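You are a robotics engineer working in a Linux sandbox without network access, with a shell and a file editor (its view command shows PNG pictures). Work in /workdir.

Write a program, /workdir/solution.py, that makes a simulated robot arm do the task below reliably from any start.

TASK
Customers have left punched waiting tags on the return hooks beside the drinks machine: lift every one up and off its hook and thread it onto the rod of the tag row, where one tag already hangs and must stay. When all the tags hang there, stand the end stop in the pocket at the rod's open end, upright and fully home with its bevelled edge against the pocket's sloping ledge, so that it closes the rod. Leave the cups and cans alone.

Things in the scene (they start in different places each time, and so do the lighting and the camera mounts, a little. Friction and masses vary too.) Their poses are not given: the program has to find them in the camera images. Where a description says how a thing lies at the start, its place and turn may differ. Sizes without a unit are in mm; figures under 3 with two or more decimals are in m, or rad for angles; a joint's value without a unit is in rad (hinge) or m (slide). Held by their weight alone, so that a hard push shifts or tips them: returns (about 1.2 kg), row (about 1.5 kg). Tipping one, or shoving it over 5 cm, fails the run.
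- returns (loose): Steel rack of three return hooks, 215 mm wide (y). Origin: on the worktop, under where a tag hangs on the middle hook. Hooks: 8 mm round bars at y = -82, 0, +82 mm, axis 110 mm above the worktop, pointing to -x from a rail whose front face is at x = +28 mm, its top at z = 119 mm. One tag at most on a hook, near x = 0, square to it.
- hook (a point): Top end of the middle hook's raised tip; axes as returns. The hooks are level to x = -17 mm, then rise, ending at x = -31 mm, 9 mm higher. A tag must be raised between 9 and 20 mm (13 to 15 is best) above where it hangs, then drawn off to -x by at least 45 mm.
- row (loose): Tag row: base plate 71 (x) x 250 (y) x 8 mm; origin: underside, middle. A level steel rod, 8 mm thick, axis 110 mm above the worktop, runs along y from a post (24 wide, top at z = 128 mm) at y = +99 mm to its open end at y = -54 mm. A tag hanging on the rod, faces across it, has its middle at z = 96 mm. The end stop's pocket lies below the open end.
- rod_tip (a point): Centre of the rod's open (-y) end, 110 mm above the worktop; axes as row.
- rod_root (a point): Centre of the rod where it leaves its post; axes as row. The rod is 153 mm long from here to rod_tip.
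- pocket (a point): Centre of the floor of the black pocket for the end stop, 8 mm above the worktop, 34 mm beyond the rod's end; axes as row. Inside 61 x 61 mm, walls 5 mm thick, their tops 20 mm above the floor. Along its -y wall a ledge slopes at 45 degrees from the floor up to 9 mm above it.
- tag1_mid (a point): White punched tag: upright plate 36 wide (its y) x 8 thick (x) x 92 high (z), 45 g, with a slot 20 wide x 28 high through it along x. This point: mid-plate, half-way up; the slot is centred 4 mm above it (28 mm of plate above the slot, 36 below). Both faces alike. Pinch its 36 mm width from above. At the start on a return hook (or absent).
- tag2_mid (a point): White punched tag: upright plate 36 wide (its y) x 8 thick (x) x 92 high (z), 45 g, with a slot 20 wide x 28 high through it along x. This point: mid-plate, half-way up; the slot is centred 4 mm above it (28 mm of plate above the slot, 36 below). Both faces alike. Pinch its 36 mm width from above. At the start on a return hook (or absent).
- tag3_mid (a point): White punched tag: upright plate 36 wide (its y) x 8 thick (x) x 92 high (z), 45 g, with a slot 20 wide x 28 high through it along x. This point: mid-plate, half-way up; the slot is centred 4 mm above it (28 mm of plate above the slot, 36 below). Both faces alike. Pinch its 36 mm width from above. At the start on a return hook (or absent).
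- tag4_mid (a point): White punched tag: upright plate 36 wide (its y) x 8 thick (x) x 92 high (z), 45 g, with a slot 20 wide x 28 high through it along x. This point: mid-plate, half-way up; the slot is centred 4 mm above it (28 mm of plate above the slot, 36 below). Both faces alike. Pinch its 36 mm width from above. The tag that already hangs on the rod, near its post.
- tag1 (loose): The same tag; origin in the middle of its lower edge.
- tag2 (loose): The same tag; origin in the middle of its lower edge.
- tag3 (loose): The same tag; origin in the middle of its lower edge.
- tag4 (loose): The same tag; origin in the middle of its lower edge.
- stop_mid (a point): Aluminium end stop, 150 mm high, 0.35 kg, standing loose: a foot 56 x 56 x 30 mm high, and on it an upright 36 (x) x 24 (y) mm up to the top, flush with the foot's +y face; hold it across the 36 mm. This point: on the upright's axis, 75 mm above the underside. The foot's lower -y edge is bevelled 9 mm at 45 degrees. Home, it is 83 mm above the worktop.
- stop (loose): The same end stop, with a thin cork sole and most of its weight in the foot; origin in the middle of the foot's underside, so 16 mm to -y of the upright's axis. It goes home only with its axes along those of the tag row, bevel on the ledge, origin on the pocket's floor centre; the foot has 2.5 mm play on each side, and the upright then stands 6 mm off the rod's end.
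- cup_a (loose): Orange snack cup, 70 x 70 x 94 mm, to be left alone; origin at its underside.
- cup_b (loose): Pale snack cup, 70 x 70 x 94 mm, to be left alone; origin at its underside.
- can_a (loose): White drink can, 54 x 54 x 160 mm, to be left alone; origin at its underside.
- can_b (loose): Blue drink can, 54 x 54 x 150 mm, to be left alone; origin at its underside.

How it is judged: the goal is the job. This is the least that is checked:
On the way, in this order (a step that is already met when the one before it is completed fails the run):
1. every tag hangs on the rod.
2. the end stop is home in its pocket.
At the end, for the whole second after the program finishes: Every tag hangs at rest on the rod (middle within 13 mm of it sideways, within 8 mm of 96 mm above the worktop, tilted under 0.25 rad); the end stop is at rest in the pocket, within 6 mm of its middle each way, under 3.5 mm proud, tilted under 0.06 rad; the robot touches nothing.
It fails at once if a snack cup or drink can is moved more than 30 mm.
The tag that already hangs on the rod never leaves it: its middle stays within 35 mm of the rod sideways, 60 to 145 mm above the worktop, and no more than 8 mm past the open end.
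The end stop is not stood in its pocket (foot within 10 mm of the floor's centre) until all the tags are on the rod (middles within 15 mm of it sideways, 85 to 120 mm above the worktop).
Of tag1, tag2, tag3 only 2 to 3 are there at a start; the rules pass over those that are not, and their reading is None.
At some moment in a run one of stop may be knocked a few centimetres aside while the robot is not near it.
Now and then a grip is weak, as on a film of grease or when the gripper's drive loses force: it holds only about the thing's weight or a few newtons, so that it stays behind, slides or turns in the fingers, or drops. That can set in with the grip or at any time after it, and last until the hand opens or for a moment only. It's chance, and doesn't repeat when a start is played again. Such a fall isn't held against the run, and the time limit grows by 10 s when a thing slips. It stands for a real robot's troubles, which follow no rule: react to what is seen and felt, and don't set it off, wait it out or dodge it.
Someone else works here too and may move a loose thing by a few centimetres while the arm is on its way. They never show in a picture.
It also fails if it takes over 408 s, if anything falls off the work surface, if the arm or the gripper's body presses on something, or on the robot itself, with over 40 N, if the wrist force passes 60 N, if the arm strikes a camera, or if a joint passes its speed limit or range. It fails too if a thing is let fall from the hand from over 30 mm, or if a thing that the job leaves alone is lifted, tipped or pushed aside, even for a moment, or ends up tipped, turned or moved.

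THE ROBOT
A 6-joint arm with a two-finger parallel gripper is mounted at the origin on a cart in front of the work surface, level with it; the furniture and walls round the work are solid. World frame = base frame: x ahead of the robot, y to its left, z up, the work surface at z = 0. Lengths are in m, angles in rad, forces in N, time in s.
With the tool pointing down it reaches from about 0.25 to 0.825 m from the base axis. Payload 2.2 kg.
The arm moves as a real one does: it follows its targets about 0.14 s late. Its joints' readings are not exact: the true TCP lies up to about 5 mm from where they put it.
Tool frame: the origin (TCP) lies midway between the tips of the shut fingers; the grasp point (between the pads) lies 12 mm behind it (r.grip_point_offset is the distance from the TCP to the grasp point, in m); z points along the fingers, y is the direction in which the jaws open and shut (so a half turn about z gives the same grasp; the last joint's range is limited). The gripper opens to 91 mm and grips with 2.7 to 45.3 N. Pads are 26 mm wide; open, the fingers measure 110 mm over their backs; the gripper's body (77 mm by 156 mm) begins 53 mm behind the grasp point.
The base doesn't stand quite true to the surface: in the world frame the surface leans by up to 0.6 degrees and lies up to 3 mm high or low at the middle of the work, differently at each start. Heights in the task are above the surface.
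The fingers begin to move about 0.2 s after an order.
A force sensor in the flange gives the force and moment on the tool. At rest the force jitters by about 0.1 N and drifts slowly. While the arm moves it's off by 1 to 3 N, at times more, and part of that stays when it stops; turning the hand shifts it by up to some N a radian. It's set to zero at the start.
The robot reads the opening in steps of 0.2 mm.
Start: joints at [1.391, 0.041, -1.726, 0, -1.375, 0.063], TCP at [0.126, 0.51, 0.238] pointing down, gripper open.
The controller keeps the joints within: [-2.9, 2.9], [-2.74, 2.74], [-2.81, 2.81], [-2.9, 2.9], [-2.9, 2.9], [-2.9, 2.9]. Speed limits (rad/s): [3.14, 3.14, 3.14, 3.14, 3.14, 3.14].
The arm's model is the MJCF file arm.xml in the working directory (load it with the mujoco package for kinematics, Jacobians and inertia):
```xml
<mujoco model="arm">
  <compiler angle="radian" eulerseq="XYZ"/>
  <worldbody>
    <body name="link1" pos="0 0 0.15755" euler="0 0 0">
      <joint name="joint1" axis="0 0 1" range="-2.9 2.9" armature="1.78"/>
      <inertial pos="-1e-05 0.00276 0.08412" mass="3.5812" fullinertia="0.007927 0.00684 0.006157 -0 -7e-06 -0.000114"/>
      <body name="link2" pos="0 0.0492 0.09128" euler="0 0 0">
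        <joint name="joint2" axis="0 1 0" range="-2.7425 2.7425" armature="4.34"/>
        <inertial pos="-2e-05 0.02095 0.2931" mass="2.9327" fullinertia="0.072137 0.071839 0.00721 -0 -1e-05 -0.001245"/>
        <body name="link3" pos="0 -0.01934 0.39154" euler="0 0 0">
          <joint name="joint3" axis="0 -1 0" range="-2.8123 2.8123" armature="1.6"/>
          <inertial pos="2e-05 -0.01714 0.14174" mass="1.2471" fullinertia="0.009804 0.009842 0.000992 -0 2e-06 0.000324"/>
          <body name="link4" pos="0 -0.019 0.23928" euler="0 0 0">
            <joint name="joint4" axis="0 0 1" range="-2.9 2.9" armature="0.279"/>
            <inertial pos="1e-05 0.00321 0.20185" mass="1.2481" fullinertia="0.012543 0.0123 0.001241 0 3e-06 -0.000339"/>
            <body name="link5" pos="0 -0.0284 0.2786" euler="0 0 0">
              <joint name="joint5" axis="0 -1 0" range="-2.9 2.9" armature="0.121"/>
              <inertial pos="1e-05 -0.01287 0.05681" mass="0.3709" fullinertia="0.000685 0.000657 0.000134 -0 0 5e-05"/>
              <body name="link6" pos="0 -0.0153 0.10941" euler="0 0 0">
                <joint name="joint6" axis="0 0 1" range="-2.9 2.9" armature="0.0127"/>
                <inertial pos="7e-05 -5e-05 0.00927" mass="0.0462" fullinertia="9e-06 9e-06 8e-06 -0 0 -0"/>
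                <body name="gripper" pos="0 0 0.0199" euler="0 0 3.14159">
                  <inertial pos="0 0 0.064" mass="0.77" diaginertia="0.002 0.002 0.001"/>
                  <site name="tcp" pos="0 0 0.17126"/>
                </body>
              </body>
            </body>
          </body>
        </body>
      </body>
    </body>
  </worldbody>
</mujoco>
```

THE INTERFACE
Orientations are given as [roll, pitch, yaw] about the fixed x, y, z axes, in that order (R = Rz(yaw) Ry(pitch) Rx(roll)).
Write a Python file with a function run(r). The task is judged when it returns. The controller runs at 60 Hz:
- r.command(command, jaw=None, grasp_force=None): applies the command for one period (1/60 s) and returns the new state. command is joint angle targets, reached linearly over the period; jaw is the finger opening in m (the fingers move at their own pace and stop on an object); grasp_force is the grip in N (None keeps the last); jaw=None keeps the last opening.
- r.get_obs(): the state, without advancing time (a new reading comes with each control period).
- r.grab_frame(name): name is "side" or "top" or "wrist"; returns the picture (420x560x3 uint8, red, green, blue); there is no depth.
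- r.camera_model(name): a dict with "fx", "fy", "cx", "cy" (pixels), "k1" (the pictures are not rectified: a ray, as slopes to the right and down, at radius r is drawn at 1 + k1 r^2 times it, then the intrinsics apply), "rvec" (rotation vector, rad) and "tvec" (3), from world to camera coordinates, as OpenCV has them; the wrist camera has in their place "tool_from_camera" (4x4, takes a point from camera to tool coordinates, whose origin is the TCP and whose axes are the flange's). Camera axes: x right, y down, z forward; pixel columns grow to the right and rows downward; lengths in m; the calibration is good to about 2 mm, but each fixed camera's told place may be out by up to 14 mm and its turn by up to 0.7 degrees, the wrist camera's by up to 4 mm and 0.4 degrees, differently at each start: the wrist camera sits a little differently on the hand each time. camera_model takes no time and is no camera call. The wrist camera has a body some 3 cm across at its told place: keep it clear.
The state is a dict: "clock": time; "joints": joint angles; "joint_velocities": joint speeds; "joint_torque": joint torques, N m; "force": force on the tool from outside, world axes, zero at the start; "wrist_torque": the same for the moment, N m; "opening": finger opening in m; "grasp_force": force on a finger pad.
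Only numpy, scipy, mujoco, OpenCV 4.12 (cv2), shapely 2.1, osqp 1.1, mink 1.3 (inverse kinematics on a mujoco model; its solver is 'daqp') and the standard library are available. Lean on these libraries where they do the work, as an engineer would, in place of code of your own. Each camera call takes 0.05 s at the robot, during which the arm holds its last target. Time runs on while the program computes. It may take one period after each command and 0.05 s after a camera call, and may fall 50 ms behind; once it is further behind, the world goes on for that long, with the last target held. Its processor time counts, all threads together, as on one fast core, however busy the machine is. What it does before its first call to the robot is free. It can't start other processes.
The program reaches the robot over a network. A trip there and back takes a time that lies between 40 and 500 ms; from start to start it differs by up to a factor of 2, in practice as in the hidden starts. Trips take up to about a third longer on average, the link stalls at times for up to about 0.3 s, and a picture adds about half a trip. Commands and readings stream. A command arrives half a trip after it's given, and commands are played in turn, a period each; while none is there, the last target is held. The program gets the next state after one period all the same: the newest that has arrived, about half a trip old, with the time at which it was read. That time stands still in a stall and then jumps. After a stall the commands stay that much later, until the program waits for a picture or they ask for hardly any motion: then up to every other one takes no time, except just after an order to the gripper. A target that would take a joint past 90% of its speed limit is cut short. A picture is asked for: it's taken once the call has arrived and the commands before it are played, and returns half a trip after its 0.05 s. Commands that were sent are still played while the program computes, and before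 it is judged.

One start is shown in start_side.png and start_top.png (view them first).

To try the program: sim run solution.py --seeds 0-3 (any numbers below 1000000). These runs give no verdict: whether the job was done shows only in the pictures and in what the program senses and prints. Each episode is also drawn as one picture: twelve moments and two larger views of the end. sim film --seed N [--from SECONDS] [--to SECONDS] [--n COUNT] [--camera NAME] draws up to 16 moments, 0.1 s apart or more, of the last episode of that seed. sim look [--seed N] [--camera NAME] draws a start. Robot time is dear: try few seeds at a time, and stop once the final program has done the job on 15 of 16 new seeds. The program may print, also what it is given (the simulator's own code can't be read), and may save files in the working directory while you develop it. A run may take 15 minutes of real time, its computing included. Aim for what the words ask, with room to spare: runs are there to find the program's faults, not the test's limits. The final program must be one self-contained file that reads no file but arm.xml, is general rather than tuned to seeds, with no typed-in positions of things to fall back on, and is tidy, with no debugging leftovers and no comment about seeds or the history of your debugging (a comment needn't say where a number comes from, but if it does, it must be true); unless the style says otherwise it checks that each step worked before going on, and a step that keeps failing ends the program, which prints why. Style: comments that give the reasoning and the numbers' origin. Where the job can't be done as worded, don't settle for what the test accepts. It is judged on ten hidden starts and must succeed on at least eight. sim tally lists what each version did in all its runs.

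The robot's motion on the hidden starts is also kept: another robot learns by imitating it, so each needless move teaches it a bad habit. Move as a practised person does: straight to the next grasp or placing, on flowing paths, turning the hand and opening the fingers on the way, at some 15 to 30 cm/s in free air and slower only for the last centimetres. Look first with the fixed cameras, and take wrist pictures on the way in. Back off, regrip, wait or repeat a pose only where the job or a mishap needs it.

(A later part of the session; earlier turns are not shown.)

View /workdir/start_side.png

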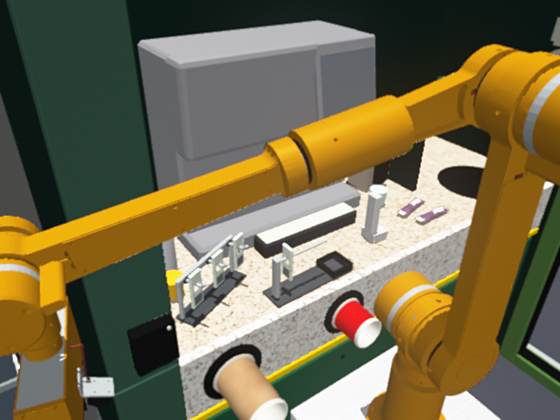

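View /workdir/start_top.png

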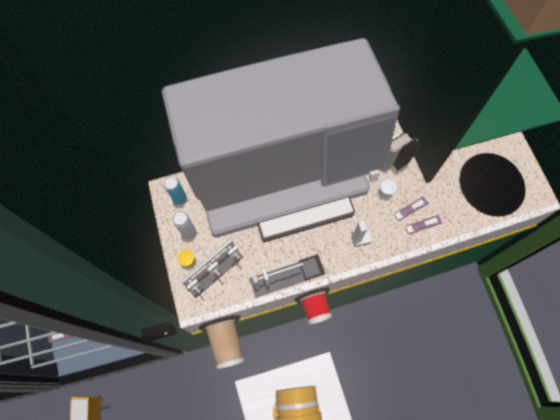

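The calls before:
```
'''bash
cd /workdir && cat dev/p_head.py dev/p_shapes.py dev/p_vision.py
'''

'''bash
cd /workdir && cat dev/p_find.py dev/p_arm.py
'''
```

```text
"""Move the waiting tags from the return hooks to the tag row, then close the rod with the stop.

The fixed cameras say roughly where the rack, the row and the stop are. Every grasp and every
placing is then aimed by one wrist picture, taken on the way in, in which the outline of a box
model of the thing is fitted to the picture's edges. What is held is measured in the same picture
as its target, so the errors of the joint readings and of the camera's mount largely cancel.

Lengths are in metres and angles in radians. Poses are 4x4 matrices.
"""
from collections import deque, namedtuple
from itertools import product

import cv2
import mujoco
import numpy as np
from scipy.spatial import KDTree
from scipy.spatial.transform import Rotation

MM = 0.001
cv2.setNumThreads(1)  # all threads' time is counted, so more of them gain nothing


class Failure(Exception):
    """A step that cannot be done, or keeps failing."""


class NoRoom(Failure):
    """No way of making a move keeps clear of the surroundings and within the joints' ranges."""


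class Mishap(Exception):
    """A step went wrong in a way that another try may put right."""


# ---------------------------------------------------------------------------------------------
# Poses
# ---------------------------------------------------------------------------------------------

def pose(xyz=(0, 0, 0), turn=(0, 0, 0)):
    """The pose with a given origin and rotation vector."""
    T = np.eye(4)
    T[:3, :3] = cv2.Rodrigues(np.asarray(turn, float))[0]
    T[:3, 3] = xyz
    return T


def shift(x=0.0, y=0.0, z=0.0):
    return pose((x, y, z))


def about_x(angle):
    return pose(turn=(angle, 0, 0))


def about_y(angle):
    return pose(turn=(0, angle, 0))


def about_z(angle):
    return pose(turn=(0, 0, angle))


def inv(T):
    return np.linalg.inv(T)


def apply(T, points):
    return np.asarray(points) @ T[:3, :3].T + T[:3, 3]


def yaw_of(T):
    return np.arctan2(T[1, 0], T[0, 0])


def tilt_of(T):
    return np.arccos(np.clip(T[2, 2], -1, 1))


def level(T):
    """The same place and heading, with no lean."""
    return pose(T[:3, 3], (0, 0, yaw_of(T)))


def at_height(T, z):
    return shift(z=z - T[2, 3]) @ T


def distance(A, B):
    return np.linalg.norm(A[:3, 3] - B[:3, 3])


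def angle_between(A, B):
    return np.arccos(np.clip((np.trace(A[:3, :3].T @ B[:3, :3]) - 1) / 2, -1, 1))


def unit(v):
    return v / (np.linalg.norm(v, axis=-1, keepdims=True) + 1e-12)


# ---------------------------------------------------------------------------------------------
# What the things look like. Sizes here are in mm. Those the task does not give (the rack's
# plate and legs, the post's depth, the tag's label, the rounding of edges, the fingers) were
# measured in wrist pictures.
# ---------------------------------------------------------------------------------------------

BLACK, DARK, METAL, WHITE, BACKGROUND = range(5)  # tones: they tell an edge's sign
Box = namedtuple("Box", "frame half radius tone")


def box(x, y, z, tone, radius=0.0):
    """A box with rounded edges, from its extents along x, y and z."""
    extents = np.sort(np.array([x, y, z], float)) * MM
    return Box(pose(extents.mean(1)), np.diff(extents)[:, 0] / 2, radius * MM, tone)


def bar(start, end, radius):
    """A round steel bar with domed ends, from the centres of the domes."""
    start, end = np.array(start) * MM, np.array(end) * MM
    length = np.linalg.norm(end - start)
    frame = pose((start + end) / 2, Rotation.align_vectors(end - start, [1, 0, 0])[0].as_rotvec())
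    return Box(frame, np.array([length / 2, 0, 0]) + radius * MM, radius * MM, METAL)


class Shape:
    """A rigid set of boxes, with points along all their edges from which outlines are picked."""

    def __init__(self, boxes, spacing):
        self.boxes, self.spacing = boxes, spacing * MM
        self.frames = np.array([b.frame for b in boxes])
        self.halves = np.array([b.half for b in boxes])
        self.radii = np.array([b.radius for b in boxes])
        self.tones = np.array([b.tone for b in boxes])
        rows = []
        for index, b in enumerate(boxes):
            core, axes = b.half - b.radius, b.frame[:3, :3].T
            for i, sj, sk in product(range(3), (-1, 1), (-1, 1)):
                j, k = (i + 1) % 3, (i + 2) % 3
                count = max(1, round(2 * core[i] / self.spacing))
                middle = b.frame[:3, 3] + sj * core[j] * axes[j] + sk * core[k] * axes[k]
                for t in (2 * np.arange(count) + 1) / count - 1:
                    rows.append([*(middle + t * core[i] * axes[i]), *axes[i],
                                 *(sj * axes[j]), *(sk * axes[k]), index])
        rows = np.array(rows)
        self.points, self.along, self.face_a, self.face_b = np.split(rows[:, :12], 4, axis=1)
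        self.owner = rows[:, 12].astype(int)


HOOKS = (-82, 0, 82)
WIDTH = 0.036  # of a tag, and of the stop's upright, where the fingers pinch them
RACK = Shape([
    box((-8, 52), (-107.5, 107.5), (0, 6), DARK, 1),
    bar((33.5, -100.5, 113.5), (33.5, 100.5, 113.5), 5.5),
    *(bar((33.5, y, 8), (33.5, y, 110), 5.8) for y in (-100.5, 100.5)),
    *(bar((26, y, 110), (-17, y, 110), 4) for y in HOOKS),
    *(bar((-17, y, 110), (-27, y, 118), 4) for y in HOOKS),
], spacing=5)

ROW = Shape([
    box((-35.5, 35.5), (-125, 125), (0, 8), DARK, 1),
    box((-11.5, 11.5), (99, 112.5), (8, 128), METAL, 4.5),
    bar((0, 99, 110), (0, -50, 110), 4),
    *(box((30.8 * s, 35.5 * s), (-123.5, -52.5), (8, 28), BLACK, 0.5) for s in (-1, 1)),
    *(box((-35.5, 35.5), (-88 + 30.8 * s, -88 + 35.5 * s), (8, 28), BLACK, 0.5) for s in (-1, 1)),
    box((-30.5, 30.5), (-118.5, -109.5), (8, 8.5), BLACK),  # where the ledge meets the floor
], spacing=5)

# A tag's frame is at the top of its slot, the point it hangs from.
TAG = Shape([
    box((-4, 4), (-18, 18), (0, 28), WHITE, 2),
    box((-4, 4), (-18, 18), (-64, -28), WHITE, 2),
    *(box((-4, 4), (10 * s, 18 * s), (-30, 2), WHITE, 2) for s in (-1, 1)),
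    *(box((4 * s, 4.3 * s), (-13, 13), (-57.5, -34.3), DARK) for s in (-1, 1)),  # printed label
], spacing=3)

# As something in the way a tag counts as solid: what shows through a slot only misleads.
TAG_SLAB = Shape([box((-4.5, 4.5), (-18.5, 18.5), (-64, 28.5), WHITE)], spacing=50)

STOP = Shape([
    box((-28, 28), (-28, 28), (9, 30), METAL, 0.5),
    box((-28, 28), (-19, 28), (0, 9), METAL, 0.5),
    box((-18, 18), (4, 28), (30, 150), METAL, 3),
], spacing=1.5)

# One finger in tool axes, its gripping face at y = 0.
PAD_BOX = box((-12, 12), (0, 3), (-42, -2), BLACK)
PAD = Shape([PAD_BOX], spacing=2)
FINGER = Shape([PAD_BOX, box((-13.5, 13.5), (3, 11), (-80, 0), METAL)], spacing=50)

Thing = namedtuple("Thing", "shape pose")


def solid(things):
    return [Thing(TAG_SLAB, t.pose) if t.shape is TAG else t for t in things]


def fingers(tool, opening, shape=FINGER):
    return [Thing(shape, tool @ about_z(a) @ shift(y=opening / 2)) for a in (0, np.pi)]


# ---------------------------------------------------------------------------------------------
# Fitting outlines to pictures
# ---------------------------------------------------------------------------------------------

# Points of a thing's outline: in the world, in the picture, the outward normal in the picture,
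# and what the edge should look like there.
Outline = namedtuple("Outline", "points pixels normals brighter on_background tone")

# Support is the share of the visible outline that lies on edges: it says whether a thing is there.
# Evidence is the length that does, less a charge for the length that does not: it picks among
# poses, of which the wrong ones often match a short piece of outline perfectly.
Fit = namedtuple("Fit", "pose support evidence")
PLAUSIBLE, CONVINCING = 0.4, 0.5  # supports: a thing in plain view gives 0.6 to 1


class View:
    """One picture with its camera, prepared for edge search."""

    def __init__(self, picture, model, camera, last_row=419):
        self.model, self.last_row = model, last_row
        self.camera, self.eye, self.from_world = camera, camera[:3, 3], inv(camera)
        rgb = cv2.GaussianBlur(picture.astype(np.float32), (0, 0), 0.6)
        # The worktop is warm and the things are grey, in light and in shadow alike, so the
        # red/blue ratio shows them where brightness does not. The worktop's speckles are warmer
        # still, and an opening removes them.
        warmth = cv2.log((rgb[..., 0] + 8) / (rgb[..., 2] + 8))
        warmth = cv2.morphologyEx(warmth, cv2.MORPH_OPEN, np.ones((3, 3)))
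        self.planes = cv2.merge([cv2.transform(rgb, np.full((1, 3), 1 / 3)), warmth])
        self._slopes = {}

    def pixels_of(self, x, y, z):
        """Pixels of points in camera coordinates."""
        m = self.model
        z = np.maximum(z, 0.01)
        a, b = x / z, y / z
        gain = 1 + float(m["k1"]) * np.minimum(a * a + b * b, 1.5)  # the lens model folds beyond
        return (float(m["fx"]) * a * gain + float(m["cx"]),
                float(m["fy"]) * b * gain + float(m["cy"]))

    def project(self, points):
        return np.stack(self.pixels_of(*np.moveaxis(apply(self.from_world, points), -1, 0)), -1)

    def shows(self, pixels):
        u, v = pixels[..., 0], pixels[..., 1]
        return (u > 3) & (u < 556) & (v > 3) & (v < self.last_row - 3)

    def outline(self, thing, others=()):
        """The thing's outline as this camera sees it, less what is hidden or has no contrast."""
        shape, T = thing
        eye = apply(inv(T), self.eye)
        sight = eye - shape.points
        facing = ((sight * shape.face_a).sum(1) > 0) != ((sight * shape.face_b).sum(1) > 0)
        pick = np.flatnonzero(facing)
        out = unit(np.cross(shape.along[pick], sight[pick]))
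        out *= np.sign((out * (shape.face_a[pick] + shape.face_b[pick])).sum(1))[:, None]
        owner = shape.owner[pick]
        points = apply(T, shape.points[pick] + out * shape.radii[owner, None])
        along, out = shape.along[pick] @ T[:3, :3].T, out @ T[:3, :3].T

        # Follow the ray that passes a pixel outside each point to the first other box it meets.
        rays = points - self.eye
        rays += out * np.linalg.norm(rays, axis=1, keepdims=True) / self.model["fx"]
        everything = [thing, *solid(others)]
        frames = np.concatenate([t.pose @ t.shape.frames for t in everything])
        halves = np.concatenate([t.shape.halves - 0.2 * t.shape.radii[:, None] for t in everything])
        tones = np.concatenate([t.shape.tones for t in everything])
        enter, leave = 0.0, np.inf
        for axis in range(3):
            start = ((self.eye - frames[:, :3, 3]) * frames[:, :3, axis]).sum(1)
            rate = 1 / (rays @ frames[:, :3, axis].T + 1e-12)
            middle, span = -start * rate, halves[:, axis] * np.abs(rate)
            enter, leave = np.maximum(enter, middle - span), np.minimum(leave, middle + span)
        enter[enter > leave] = np.inf
        enter[np.arange(len(pick)), owner] = np.inf
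        depth = enter.min(1)
        tone = shape.tones[owner]
        behind = np.where(np.isfinite(depth), tones[enter.argmin(1)], BACKGROUND)

        pixels = self.project(points)
        tangents = self.project(points + shape.spacing * along) - pixels
        normals = unit(tangents)[:, ::-1] * (1, -1)
        normals *= np.sign((normals * (self.project(points + MM * out) - pixels)).sum(1))[:, None]
        keep = (depth > 0.985) & (behind != tone) & self.shows(pixels)
        # Thin out foreshortened edges to about a point every two pixels (golden-ratio dither).
        keep &= pick * 0.618 % 1 < np.linalg.norm(tangents, axis=1) / 2
        brighter = np.where(np.minimum(tone, behind) <= DARK, np.sign(behind - tone), 0)
        fields = points, pixels, normals, brighter, behind == BACKGROUND, tone
        return Outline(*(field[keep] for field in fields))

    @staticmethod
    def edge_strength(outline, brightness_step, warmth_step):
        """How well outward steps (a row per outline point) suit the edge expected; 1 is clear."""
        sign = outline.brighter[:, None].astype(np.float32)
        # An edge of unknown sign counts for less: speckles and shadows make such edges too.
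        bright = np.where(sign == 0, 0.6 * np.abs(brightness_step), sign * brightness_step)
        warm = np.maximum(outline.on_background[:, None] * warmth_step, 0.6 * np.abs(warmth_step))
        warm = warm * (outline.tone[:, None] > DARK)  # the ratio is noise on dark parts
        return np.hypot(np.maximum(bright, 0) / 0.25, warm / 0.06)

    def edges_near(self, outline, reach):
        """Offsets (pixels, outward) and weights of the edges that cross each point's normal."""
        offsets = np.arange(-reach - 1.5, reach + 1.6, 0.5)
        spots = outline.pixels[:, None] + offsets[:, None] * outline.normals[:, None]
        profile = cv2.remap(self.planes, spots.astype(np.float32), None, cv2.INTER_LINEAR,
                            borderMode=cv2.BORDER_REPLICATE)
        step = profile[:, 4:] - profile[:, :-4]
        # Scaled by the local peak rather than point by point, which would pull edges to the dark.
        peak = cv2.dilate(np.ascontiguousarray(profile[..., 0]), np.ones((1, 15)))[:, 2:-2]
        s = self.edge_strength(outline, step[..., 0] / (peak + 10), step[..., 1])
        before, here, after = s[:, :-2], s[:, 1:-1], s[:, 2:]
        is_peak = (here >= before) & (here > after) & (here > 0.25)
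        vertex = 0.5 * (before - after) / np.minimum(before - 2 * here + after, -1e-6)
        return offsets[3:-3] + 0.5 * vertex * is_peak, np.minimum(here, 1) * is_peak

    def slopes(self, blur):
        """Brightness and warmth gradients at a coarse scale, in units of an edge's full step."""
        if blur not in self._slopes:
            planes = cv2.GaussianBlur(self.planes, (0, 0), blur)
            peak = cv2.dilate(np.ascontiguousarray(planes[..., 0]), np.ones((5, 5))) + 10
            gain = blur * np.sqrt(2 * np.pi) / 2
            (bx, wx), (by, wy) = (cv2.split(cv2.Sobel(planes, -1, *d, ksize=1, scale=gain))
                                  for d in ((1, 0), (0, 1)))
            slopes = cv2.merge([bx / peak, by / peak, wx, wy])
            slopes[self.last_row:] = 0
            self._slopes[blur] = slopes
        return self._slopes[blur]

    def scan(self, thing, moves, blur, others=(), samples=70):
        """Coarse match (0 to 1) of the thing's outline after each of many translations."""
        outline = self.outline(thing, others)
        count = len(outline.points)
        if count < 8:
            return np.zeros(len(moves))
        pick = np.linspace(0, count - 1, min(count, samples)).astype(int)
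        outline = Outline(*(field[pick] for field in outline))
        points = apply(self.from_world, outline.points).astype(np.float32)
        moves = (moves @ self.camera[:3, :3]).astype(np.float32)
        u, v = self.pixels_of(*(points[:, i, None] + moves[:, i] for i in range(3)))
        bx, by, wx, wy = cv2.split(cv2.remap(self.slopes(blur), u, v, cv2.INTER_NEAREST))
        nx, ny = outline.normals.T.astype(np.float32)[..., None]
        across = self.edge_strength(outline, bx * nx + by * ny, wx * nx + wy * ny)
        # Edges that run the wrong way count against the match, so that clutter scores low.
        along = np.hypot((bx * ny - by * nx) / 0.25, (wx * ny - wy * nx) / 0.1)
        return np.minimum(across / (1 + along), 1).mean(0)

    def judge(self, thing, others=()):
        """How well the thing's outline lies on the picture's edges."""
        outline = self.outline(thing, others)
        if len(outline.points) < 8:
            return Fit(thing.pose, 0.0, 0.0)
        offsets, weights = self.edges_near(outline, 3)
        matches = (weights * np.exp(-0.5 * offsets ** 2)).max(1)
        crowd = KDTree(outline.pixels).query_ball_point(outline.pixels, 4, return_length=True)
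        return Fit(thing.pose, matches.mean(), ((matches - 0.4) / crowd).sum())

    def refine(self, things, frame, sigma, others=(), reach=6):
        """The rigid motion that lays the things' outlines on the picture's edges.

        sigma says how far they may be off along and about the axes of frame. Each outline point
        is drawn to the edges near it, within a window that narrows as the fit settles.
        """
        prior = np.diag(1 / np.square(sigma))
        total, motion = np.zeros(6), np.eye(4)
        for windows in (np.geomspace(reach / 1.5, 1.5, 5), (1.5, 1.2, 1.0), (1.0, 0.8, 0.8)):
            moved = [Thing(t.shape, motion @ t.pose) for t in things]
            parts = [self.outline(t, [*others, *moved[:i], *moved[i + 1:]])
                     for i, t in enumerate(moved)]
            outline = Outline(*map(np.concatenate, zip(*parts)))
            if len(outline.points) < 8:
                break
            offsets, weights = self.edges_near(outline, max(3, np.ceil(2 * windows[0])))
            axes, arms = frame[:3, :3].T, outline.points - (motion @ frame)[:3, 3]
            gradient = ((self.project(outline.points + 1e-5 * axes[:, None]) - outline.pixels)
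                        * outline.normals).sum(2).T / 1e-5
            J = np.hstack([gradient, np.cross(arms @ axes.T, gradient)])
            step = np.zeros(6)
            for window in windows:
                pull = weights * np.exp(-0.5 * ((offsets - (J @ step)[:, None]) / window) ** 2)
                # Neighbouring points err together, so each is trusted to two windows only.
                trust = 1 / (pull.sum(1) + 0.2) / (2 * window) ** 2
                step = np.linalg.solve(J.T @ (J * (pull.sum(1) * trust)[:, None]) + prior,
                                       J.T @ ((pull * offsets).sum(1) * trust) - prior @ total)
            total += step
            motion = frame @ pose(total[:3], total[3:]) @ inv(frame)
        return motion


def grid(*axes):
    return np.stack(np.meshgrid(*axes, indexing="ij"), -1).reshape(-1, len(axes))


def either_side(span, step):
    return step * np.arange(-round(span / step), round(span / step) + 1)


def fixed_view(picture, model):
    return View(picture, model, inv(pose(model["tvec"], model["rvec"])))
```

```text
# ---------------------------------------------------------------------------------------------
# Finding the things
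# ---------------------------------------------------------------------------------------------

# The room, measured in the pictures: the worktop's front edge, the foot of the drinks machine,
# and the wall on the left, which ends in a corner at the worktop's front edge.
FRONT_X, BACK_X, WALL_Y = 0.367, 0.63, 0.29

BAR_Z, BAR_RADIUS = 0.110, 0.004  # of the hooks and of the rod

# How far a standing thing may be from a coarse find, along and about its axes. The lean allows
# for the worktop's 0.6 degrees and the camera's 0.4.
STANDING = (0.01, 0.01, 0.004, 0.008, 0.008, 0.1)
ON_WORKTOP = (0.01, 0.01, 1e-4, 1e-4, 1e-4, 0.15)  # a fixed camera cannot tell height and lean
JUST_SEEN = (0.002, 0.002, 0.001, 0.003, 0.003, 0.005)  # from the look before, a hand's breadth away


def settle(view, thing, sigma, others=(), reach=6):
    """Refine one thing's pose and say how well it then fits."""
    T = view.refine([thing], thing.pose, sigma, others, reach) @ thing.pose
    return view.judge(Thing(thing.shape, T), others)


def best_of(fits):
    return max(fits, key=lambda fit: fit.evidence)


def calibrate_wrist(picture, model, opening):
    """Where the wrist camera truly sits on the hand, from where it sees the two black pads."""
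    told = np.array(model["tool_from_camera"])
    view = View(picture, model, told)
    moves = grid(*[either_side(0.006, 0.0015)] * 3)
    scores = sum(view.scan(pad, moves, 2) for pad in fingers(np.eye(4), opening, PAD))
    rough = pose(moves[scores.argmax()])
    hand = view.refine(fingers(rough, opening, PAD), rough @ told, [0.003] * 3 + [0.004] * 3) @ rough
    if min(view.judge(pad).support for pad in fingers(hand, opening, PAD)) < 0.5:
        raise Failure("the wrist camera does not see the finger pads where they should be")
    return inv(hand) @ told


def best_moves(view, shape, guesses, moves, blur, others=(), samples=70):
    """Each guessed pose after the translation that suits it best, the best matches first."""
    rough = []
    for T in guesses:
        scores = view.scan(Thing(shape, T), moves, blur, others, samples)
        rough.append((scores.max(), pose(moves[scores.argmax()]) @ T))
    return [T for _, T in sorted(rough, key=lambda entry: -entry[0])]


def off_plates(spots, things):
    """Which spots are 20 mm clear of the base plates of any rack or row among the things."""
    free = np.ones(len(spots), bool)
    for shape, T in things:
        if shape in (RACK, ROW):
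            plate = shape.boxes[0]
            free &= (np.abs(apply(inv(T @ plate.frame), spots)) > plate.half + 0.02)[:, :2].any(1)
    return free


def survey(top, shape, yaws, fixtures, count):
    """Fits of a shape at its likeliest places in the top picture, away from known fixtures."""
    xs = np.arange(FRONT_X + 0.01, BACK_X - 0.035, 0.006)  # nearer the machine the hand has no room
    ys = np.arange(-0.65, WALL_Y - 0.03, 0.006)
    spots, scores = [], []
    for strip in np.array_split(ys, 3):  # the outline changes too much to keep over a wider strip
        spots.append(grid(xs, strip, [0]))
        middle = spots[-1].mean(0)
        scores.append([top.scan(Thing(shape, pose(middle, (0, 0, yaw))), spots[-1] - middle, 1.5, samples=50)
                       for yaw in yaws])
    spots, scores = np.concatenate(spots), np.concatenate(scores, axis=1)
    scores *= off_plates(spots, fixtures)

    fits, nudges = [], grid(either_side(0.006, 0.003), either_side(0.024, 0.003), [0])
    for _ in range(count):
        turn, spot = np.unravel_index(scores.argmax(), scores.shape)
        scores[:, np.linalg.norm(spots - spots[spot], axis=1) < 0.04] = 0
        guesses = [pose(spots[spot], (0, 0, yaws[turn] + share * (yaws[1] - yaws[0])))
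                   for share in (-0.33, 0, 0.33)]
        T = best_moves(top, shape, guesses, nudges @ guesses[1][:3, :3].T, 1, samples=150)[0]
        fits.append(settle(top, Thing(shape, T), ON_WORKTOP, reach=3))
    return fits


def find_things(top, side):
    """Fits of the rack, the row and the stop in the top picture."""
    yaws = either_side(0.72, 0.12)  # both fixtures face the robot, more or less
    row = best_of(survey(top, ROW, yaws, [], 3))  # first, because its black pocket is unmistakable
    rack = best_of(survey(top, RACK, yaws, [Thing(ROW, row.pose)], 3))
    moves = grid(*[either_side(0.03, 0.003)] * 2, [0])  # the two cameras' errors may add up to this

    def with_side_view(fit):
        """From above a cup or a can looks much like the stop; from the side it does not."""
        T = best_moves(side, STOP, [fit.pose], moves, 1.5)[0]
        return fit.support + settle(side, Thing(STOP, T), ON_WORKTOP, reach=3).support

    stops = survey(top, STOP, np.arange(12) * np.pi / 6, [Thing(ROW, row.pose), Thing(RACK, rack.pose)], 5)
    return rack, row, max(stops, key=with_side_view)


def find_standing(view, thing, others, span, turn, turn_step):
    """A standing thing in a wrist picture, within span and turn of where it was thought to be."""
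    guesses = [level(thing.pose) @ about_z(angle) for angle in either_side(turn, turn_step)]
    moves = grid(*[either_side(span, 0.004)] * 2, [0])
    moves = moves[(np.linalg.norm(moves, axis=1) < span) & off_plates(moves + thing.pose[:3, 3], others)]
    return best_of(settle(view, Thing(thing.shape, T), STANDING, others, reach=9)
                   for T in best_moves(view, thing.shape, guesses, moves, 2.5, others)[:len(guesses) // 3])


def find_stop(view, guess, others, span):
    """The stop standing within span of a guess, whichever way it has been turned."""
    fit = find_standing(view, Thing(STOP, guess), others, span, np.pi, np.pi / 18)
    # Its foot is square, so the coarse search may have picked the wrong quarter turn.
    return best_of(settle(view, Thing(STOP, fit.pose @ about_z(quarters * np.pi / 2)), STANDING, others)
                   for quarters in range(4))


def lying(place):
    """A tag flat on the worktop, its middle at a place and its top end towards the place's x.

    Both faces are alike, so its own x axis is taken to point down.
    """
    return place @ shift(0.018, 0, 0.004) @ about_y(np.pi / 2)


def find_lying(view, place, span):
    """A tag that lies on the worktop within span of a place, perhaps with one end on a base plate.

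    Hidden parts count against a fit here, or any scrap of clutter might pass for half a tag.
    """
    guesses = [lying(place @ about_z(angle)) for angle in np.arange(36) * np.pi / 18]
    moves = grid(either_side(span, 0.003), either_side(span, 0.003), [0])
    moves = moves[np.abs(place[0, 3] + moves[:, 0] - (FRONT_X + BACK_X) / 2) < (BACK_X - FRONT_X) / 2]
    fit = best_of(settle(view, Thing(TAG, T), (0.004, 0.005, 0.005, 0.1, 0.005, 0.005))
                  for T in best_moves(view, TAG, guesses, moves, 1.5, samples=40)[:6])
    propped = settle(view, Thing(TAG, fit.pose), (0.006, 0.004, 0.004, 0.03, 0.1, 0.1))
    return propped if propped.support > fit.support + 0.08 else fit


def find_in_pocket(view, home, others):
    """The stop in its pocket, or tilted with an edge of its foot on the pocket's rim."""
    moves = grid(either_side(0.021, 0.003), either_side(0.021, 0.003), [0])
    guesses = [home @ pose((0, 0, 0.028 * np.abs(tilts).sum()), (*tilts, 0))
               for tilts in product(either_side(0.45, 0.15), repeat=2)]
    return best_of(settle(view, Thing(STOP, T), (0.004, 0.004, 0.004, 0.07, 0.07, 0.04), others)
                   for T in [home, *best_moves(view, STOP, guesses, moves, 2.5, others)[:5]])


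def hanging(bar_frame, tilt=0.0):
    """A tag at rest on a bar that runs along x.

    One that hangs off centre tilts until its centre of mass, 18.5 mm under the top of the slot,
    is below the bar; the slot leaves it 6 mm either way.
    """
    aside = np.clip(-0.0185 * np.tan(tilt), -0.006, 0.006)
    return bar_frame @ about_x(tilt) @ shift(0, aside, BAR_RADIUS)


def find_hanging(view, bar_frame, others, span):
    """A tag that hangs on a bar, within span along it of the frame's origin."""
    moves = either_side(span, 0.002)[:, None] * bar_frame[:3, 0]
    guesses = [hanging(bar_frame, tilt) for tilt in either_side(0.33, 0.055)]
    T = best_moves(view, TAG, guesses, moves, 2, others)[0]
    return settle(view, Thing(TAG, T), (0.004, 0.002, 0.001, 0.03, 0.015, 0.04), others)


def find_held(view, tool, thing, others, close_up):
    """The thing in the fingers, which may have slid between the pads or turned about their axis."""
    pivot = tool @ shift(z=-0.02)  # the middle of the pads

    def fit(T, slack=1.0):
        sigma = slack * np.array((0.004, 0.001, 0.004, 0.005, 0.04, 0.02))
        T = view.refine([Thing(thing.shape, T)], pivot, sigma, others) @ T
        return view.judge(Thing(thing.shape, T), others)

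    # A close-up hides much of it, and without a slip the look before is the better measure.
    # Another pose is believed only if it fits clearly better.
    best = fit(thing.pose, 0.15 if close_up else 0.7)
    if best.support < 0.8:
        moves = grid(either_side(0.012, 0.002), [0], np.arange(-0.016, 0.04, 0.002)) @ tool[:3, :3].T
        guesses = [pivot @ about_y(angle) @ inv(pivot) @ thing.pose for angle in either_side(0.84, 0.07)]
        slipped = best_of(map(fit, [thing.pose, *best_moves(view, thing.shape, guesses, moves, 3, others)[:4]]))
        if slipped.support > best.support + 0.15:
            return slipped
    return best


# ---------------------------------------------------------------------------------------------
# Paths and clearance
# ---------------------------------------------------------------------------------------------

RATE = 60
DOWN = about_x(np.pi)  # tool pointing down, its x axis (the camera's side) along the world's
FAST, BRISK, GENTLE, SLOW = 0.27, 0.2, 0.12, 0.05  # m/s, from free air to the last centimetre
TURN_RATE = 1.7  # rad/s: the base's turn may add to the hand's, and the joints' limit is 3.14
ROOMY = 0.008  # clearance wanted: the 5 mm by which the TCP may be off, and 3 for the survey

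# A point on a path, the speed at which it is approached, and the seconds over which the corner
# there is rounded. The path passes a corner at about 0.1 * blend * (change of velocity).
Via = namedtuple("Via", "pose speed blend", defaults=(FAST, 0.5))

# The fixed furniture, in mm, triangulated from wrist pictures.
WORKTOP = box((1000 * FRONT_X, 900), (-1100, 300), (-300, 0), DARK)
FURNITURE = [
    box((1000 * FRONT_X, 900), (1000 * WALL_Y, 900), (-300, 900), DARK),  # wall
    box((607, 900), (-715, -695), (0, 900), DARK),  # partition on the right
    box((563, 640), (-395, -62), (0, 56), DARK),  # drip tray
    box((630, 900), (-475, 105), (0, 60), DARK),  # the machine's plinth
    box((645, 900), (-475, 105), (290, 520), DARK),  # its overhang
    Box(pose((0.647, -0.372, 0.387), (0, 0.15, 0)), np.array([30, 104, 118]) * MM, 0, DARK),  # panel
    box((581, 605), (-447, -414), (247, 290), DARK),  # the lever under the panel
]

# The hand in tool axes, in mm: body, the bracket on its back, camera, neck. The task gives the
# overall 77 x 156 and where the body begins; the rest is from side pictures.
HAND = [
    box((-22, 22), (-78, 78), (-150, -64), DARK),
    box((-57, -22), (-25, 25), (-105, -58), DARK),
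    box((58, 96), (-14, 24), (-171, -133), DARK),
    box((-25, 25), (-25, 25), (-270, -150), DARK),
]


def to_coordinates(T):
    """Position, yaw and lean of a tool pose.

    The last joint cannot pass a half turn, so the yaw is counted from the arm's own bearing.
    """
    axis = np.array([T[1, 2], -T[0, 2], 0])
    lean = unit(axis) * np.arccos(np.clip(-T[2, 2], -1, 1))
    bearing = np.arctan2(T[1, 3], T[0, 3])
    yaw = bearing + yaw_of(about_z(-bearing) @ pose(turn=-lean) @ T)
    return np.array([*T[:3, 3], yaw, *lean[:2]])


def to_pose(c):
    return pose(c[:3], (c[4], c[5], 0)) @ about_z(c[3]) @ DOWN


def between(A, B, share):
    return to_pose((1 - share) * to_coordinates(A) + share * to_coordinates(B))


def blended_path(start, vias, rate=RATE):
    """Tool poses at the given rate: straight legs whose changes of velocity are all eased."""
    points = np.array([to_coordinates(T) for T in (start, *(via.pose for via in vias))])
    legs = np.diff(points, axis=0)
    durations = np.max([np.linalg.norm(legs[:, :3], axis=1) / [via.speed for via in vias],
                        np.linalg.norm(legs[:, 3:] * (1, 2, 2), axis=1) / TURN_RATE,
                        np.full(len(legs), 0.02)], axis=0)
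    changes = np.diff(legs / durations[:, None], axis=0, prepend=0, append=0)
    # Starting and stopping take longer the faster the leg: about 1 m/s^2 at the peak.
    first, last = (np.clip(np.linalg.norm(changes[i] * (1, 1, 1, 0.15, 0.2, 0.2)) / 0.6, 0.2, 0.5)
                   for i in (0, -1))
    blends = np.array([first, *(via.blend for via in vias[:-1]), last])
    corners = np.r_[0, np.cumsum(durations)]
    times = np.arange((corners - blends / 2).min(), (corners + blends / 2).max() + 1 / rate, 1 / rate)
    u = (times[1:, None] - corners) / blends + 0.5
    eased = np.clip(u, 0, 1)
    ramps = blends * (eased ** 3 - eased ** 4 / 2 + np.maximum(u - 1, 0))
    return [to_pose(c) for c in points[0] + ramps @ changes]


def quaternion(T):
    quat = np.zeros(4)
    mujoco.mju_mat2Quat(quat, T[:3, :3].flatten())
    return quat


class Kinematics:
    """The arm's MuJoCo model, with the hand, the furniture and the things added for clearance."""

    def __init__(self):
        spec = mujoco.MjSpec.from_file("arm.xml")
        arm_part, finger_part = 1, 2  # contact bits

        def add(body, boxes, **contact):
            # As meshes: with a margin, MuJoCo's box-against-box test reports false overlaps.
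            for b in boxes:
                corners = apply(b.frame, grid(*[(-1, 1)] * 3) * b.half)
                mesh = spec.add_mesh(name=f"box{len(spec.meshes)}", uservert=corners.ravel())
                body.add_geom(type=mujoco.mjtGeom.mjGEOM_MESH, meshname=mesh.name, margin=ROOMY,
                              mass=0, **contact)

        def add_link(name, start, end, radius, **contact):
            spec.body(name).add_geom(type=mujoco.mjtGeom.mjGEOM_CYLINDER, fromto=[*start, *end],
                                     size=[radius, 0, 0], margin=ROOMY, **contact)

        moving, standing = dict(contype=arm_part, conaffinity=0), dict(contype=0, conaffinity=3)
        tool = spec.body("gripper").add_body(pos=spec.site("tcp").pos)
        add(tool, HAND, **moving)
        for name in ("left", "right"):
            add(tool.add_body(name=name), [box((-13.5, 13.5), (-5, 5), (-64, 0), DARK)],
                contype=finger_part, conaffinity=0)
        add(tool.add_body(name="carried"), STOP.boxes, contype=finger_part, conaffinity=0)
        # Forearm and wrist housing as measured in side pictures; shoulder and upper arm generously.
        add_link("link4", (0, 0, 0), (0, 0, 0.31), 0.035, **moving)
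        add_link("link5", (0, -0.03, 0), (0, 0.097, 0), 0.031, **moving)
        add_link("link1", (0, 0, -0.15), (0, 0, 0.17), 0.09, **standing)
        add_link("link2", (0, 0.02, 0), (0, 0.02, 0.3), 0.06, **standing)
        add(spec.worldbody, FURNITURE, **standing)
        add(spec.worldbody, [WORKTOP], contype=0, conaffinity=arm_part)  # fingers may come close
        self.slots = [RACK, ROW, STOP] + [TAG] * 4
        for shape in self.slots:
            add(spec.worldbody.add_body(mocap=True), shape.boxes, **standing)
        self.model = spec.compile()
        self.data = mujoco.MjData(self.model)
        self.is_thing = self.model.body_mocapid[self.model.geom_bodyid] >= 0

    def forward(self, q):
        self.data.qpos[:] = q
        mujoco.mj_kinematics(self.model, self.data)
        T = np.eye(4)
        T[:3, :3], T[:3, 3] = self.data.site_xmat[0].reshape(3, 3), self.data.site_xpos[0]
        return T

    def inverse(self, T, q=None):
        """Joints for a tool pose, by Newton steps from q or else from the elbow-up posture.

        None if the pose is out of reach or takes a joint to the end of its range.
        """
        if q is None:
            bearing = np.arctan2(T[1, 3], T[0, 3])
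            q = np.array([bearing, 0.1, -1.9, 0, -1.2, bearing - to_coordinates(T)[3]])
        J = np.zeros((6, 6))
        for _ in range(20):
            now = self.forward(q)
            error = np.concatenate([T[:3, 3] - now[:3, 3],
                                    cv2.Rodrigues(T[:3, :3] @ now[:3, :3].T)[0].ravel()])
            mujoco.mj_comPos(self.model, self.data)
            mujoco.mj_jacSite(self.model, self.data, J[:3], J[3:], 0)
            step = np.linalg.solve(J, error)
            size = np.abs(step).max()
            q = q + step * min(1, 0.5 / (size + 1e-9))
            if size < 0.003:  # what remains after such a step is of the order of its square
                return q if (np.abs(q) < self.model.jnt_range[:, 1] - 0.04).all() else None
        return None

    def clearance(self, poses, opening, things, q=None, carried=shift(z=-5)):
        """The least gap, up to ROOMY, between arm and surroundings over a run of tool poses.

        carried is the stop's pose in tool axes. What is not wanted is put 5 m out of the way.
        """
        body = self.model.body("carried")
        body.pos, body.quat = carried[:3, 3], quaternion(carried)
        for name, side in (("left", 1), ("right", -1)):
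            self.model.body(name).pos[1] = side * (opening / 2 + 0.005)
        self.data.mocap_pos[:] = (0, 0, -5)
        free = list(self.slots)
        for shape, T in things:
            slot = free.index(shape)
            free[slot] = None
            self.data.mocap_pos[slot], self.data.mocap_quat[slot] = T[:3, 3], quaternion(T)
        least = ROOMY
        for T in poses:
            q = self.inverse(T, q)
            if q is None:
                return -1.0
            self.forward(q)
            mujoco.mj_collision(self.model, self.data)
            if self.data.ncon:
                # The things are measured from the hand itself, so they need 4 mm less allowance.
                contacts = self.data.contact
                least = min(least, (contacts.dist + 0.004 * self.is_thing[contacts.geom].any(1)).min())
        return least


def roomiest(options, clearance, what, least=0.001):
    """The first option with all the clearance wanted, or else the one that has most."""
    best, most = None, least
    for option in options:
        gap = clearance(option)
        if gap >= ROOMY:
            return option
        if gap > most:
            best, most = option, gap + 0.001  # a later option must gain a millimetre to win
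    if best is None:
        raise NoRoom(f"no room to {what}")
    return best


# ---------------------------------------------------------------------------------------------
# Driving the arm
# ---------------------------------------------------------------------------------------------

# A joint that reverses sticks until its servo has built up the torque to beat friction, which
# bends a short move by up to 4 mm. Fitted to the joints' responses: friction as the servo error
# that balances it (rad, of which 85% is used), and the time in which the integrator takes over.
FRICTION = 0.85 * np.array([2.6, 4.8, 6.5, 5.2, 5.0, 1.6]) * 1e-3
INTEGRAL_TIME = 0.23
LIGHTEST_GRIP = 2.7  # N: too little to drag the 1.2 kg rack
WEAK_GRIP = 7  # N: under half of the least that is ordered for carrying


class Arm:
    def __init__(self, r, kinematics):
        self.r, self.kinematics = r, kinematics
        self.state = r.get_obs()
        self.target = np.array(self.state["joints"])
        self.jaw = self.state["opening"]
        self.held = None  # the thing in the fingers, its pose in tool axes
        self.lost = None  # a thing that left them before its time, and its pose in the world then
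        self.just_gripped = False  # whether the next move is the first with a new grip
        self.trail = []  # the targets of the latest move
        self.heading = np.zeros(6)  # which way each joint last turned, -1 to 1
        self.integrated = np.zeros(6)  # how much of that the servo's integrator has taken up

    @property
    def tool(self):
        """Where the tool was last sent."""
        return self.kinematics.forward(self.target)

    def step(self, q, jaw=None, force=None):
        """Send one target, with a fading nudge for each joint that has reversed."""
        self.heading = np.clip(self.heading + (q - self.target) / 2e-4, -1, 1)
        self.integrated += (self.heading - self.integrated) / (INTEGRAL_TIME * RATE)
        nudge = FRICTION * (self.heading - self.integrated)
        self.state = self.r.command(q + nudge, jaw=jaw, grasp_force=force)
        self.target = q
        self.jaw = jaw or self.jaw

    def move(self, *vias, jaw=None, grip=None, guard=None):
        """Follow a path. The fingers go to jaw on the way, and shut with grip N as it ends.

        If the force changes by guard N the hand goes back the way it came and Mishap is raised.
        """
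        targets = [self.target]
        for T in blended_path(self.tool, vias):
            targets.append(self.kinematics.inverse(T, targets[-1]))
            if targets[-1] is None:
                raise NoRoom("a path leaves the arm's reach")
        haste = np.abs(np.diff(targets, axis=0)).max() * RATE / 2.5  # 80% of the speed limit
        count = int(len(targets) * max(1, haste))
        targets = resample(targets, np.linspace(0, len(targets) - 1, count))[1:]

        rest, readings = np.array(self.state["force"]), deque([self.state], maxlen=7)
        jaw_at = 0 if grip else min(20, len(targets) - 1)  # after a release: once clear of the thing
        start, lifting, self.just_gripped = self.tool, self.just_gripped, False
        self.trail = [self.target]
        for i, q in enumerate(targets):
            # The fingers start 0.2 s after an order, so the order goes out before the path ends.
            if grip and i == max(0, len(targets) - 8):
                self.step(q, 0.0, grip)
            else:
                self.step(q, jaw if i == jaw_at else None)
            self.trail.append(q)
            self.check_held(targets[i:])
            if self.state["clock"] > readings[-1]["clock"]:
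                readings.append(self.state)
            if len(readings) < readings.maxlen:
                continue
            # Medians, because a stall of the link jerks the arm and rings the sensors briefly.
            if guard and np.linalg.norm(np.median([s["force"] for s in readings], axis=0) - rest) > guard:
                self.retrace(jaw)
                raise Mishap("the hand met something in its way")
            # Within 18 mm of where it was taken, a tag is still over the level part of its hook.
            if (lifting and self.held and distance(self.tool, start) < 0.018
                    and np.median([s["grasp_force"] for s in readings]) < WEAK_GRIP):
                self.put_back()

    def put_back(self):
        """Set down a thing that has only just been taken up, because the grip has gone weak."""
        self.retrace()
        self.lost = Thing(self.held.shape, self.tool @ self.held.pose)
        self.release(self.jaw + 0.02)
        raise Mishap("the grip was weak")

    def retrace(self, jaw=None):
        """Go back to where the latest move began, reaching its pace within a quarter second."""
        pace = np.minimum(np.arange(1, len(self.trail) + 8) / 15, 1)
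        for q in resample(self.trail[::-1], np.cumsum(pace)):
            self.step(q, jaw)
        self.check_held()

    def check_held(self, ahead=()):
        """Raise Mishap if the fingers have shut on air, after slowing down along the path ahead."""
        if self.held and self.state["opening"] < 0.018:  # nothing held is under 24 mm
            tool = self.kinematics.forward(self.state["joints"])
            self.lost, self.held = Thing(self.held.shape, tool @ self.held.pose), None
            if len(ahead):
                for q in resample(ahead, np.cumsum(np.linspace(1, 0, 15))):
                    self.step(q)
            raise Mishap("the fingers lost what they held")

    def close_while_moving(self, goal, force):
        """Shut the fingers lightly to the usual width in step with a short move, then grip."""
        start, opening = self.tool, self.jaw
        for share in np.linspace(0, 1, round(0.7 * RATE)):
            self.step(self.kinematics.inverse(between(start, goal, share), self.target),
                      opening + share * (WIDTH - opening), LIGHTEST_GRIP)
        self.wait(0.15)
        self.step(self.target, 0.0, force)

    def wait(self, seconds, until=lambda state: False):
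        for _ in range(round(seconds * RATE)):
            if until(self.state):
                return True
            self.step(self.target)
        return False

    def has_gripped(self, width):
        """Wait for the closing fingers and say whether they press flat on a thing of this width.

        A flat grip on a tag reads 35.8 to 36.0 mm; one wedged askew between the pads reads 38.
        """
        def signs(state):
            return state["opening"] < width + 0.0007, state["grasp_force"] > WEAK_GRIP

        self.jaw, self.just_gripped = width, True
        self.wait(2, lambda state: any(signs(state)))
        # The other sign follows within 0.2 s, or 0.5 s if the link stalls.
        return self.wait(0.6, lambda state: all(signs(state))) and self.state["opening"] > width - 0.002

    def release(self, jaw):
        self.held = None
        opening = self.state["opening"]
        self.step(self.target, jaw)
        if not self.wait(3, lambda s: s["opening"] > min(opening + 0.001, jaw - 0.002)):
            raise Failure("the fingers do not open")

    def picture(self):
        """A wrist picture with the tool's pose, once the arm has caught up with its target."""
        self.wait(0.25)  # the arm lags like two stages of 0.07 s: this leaves about half a mm
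        self.integrated = self.heading.copy()  # a nudge must not stand while the target is held
        self.step(self.target)
        picture = self.r.grab_frame("wrist")
        self.state = self.r.get_obs()
        self.check_held()
        return picture, self.kinematics.forward(self.state["joints"])


def resample(targets, positions):
    index = np.arange(len(targets))
    return np.column_stack([np.interp(positions, index, column) for column in np.transpose(targets)])
```

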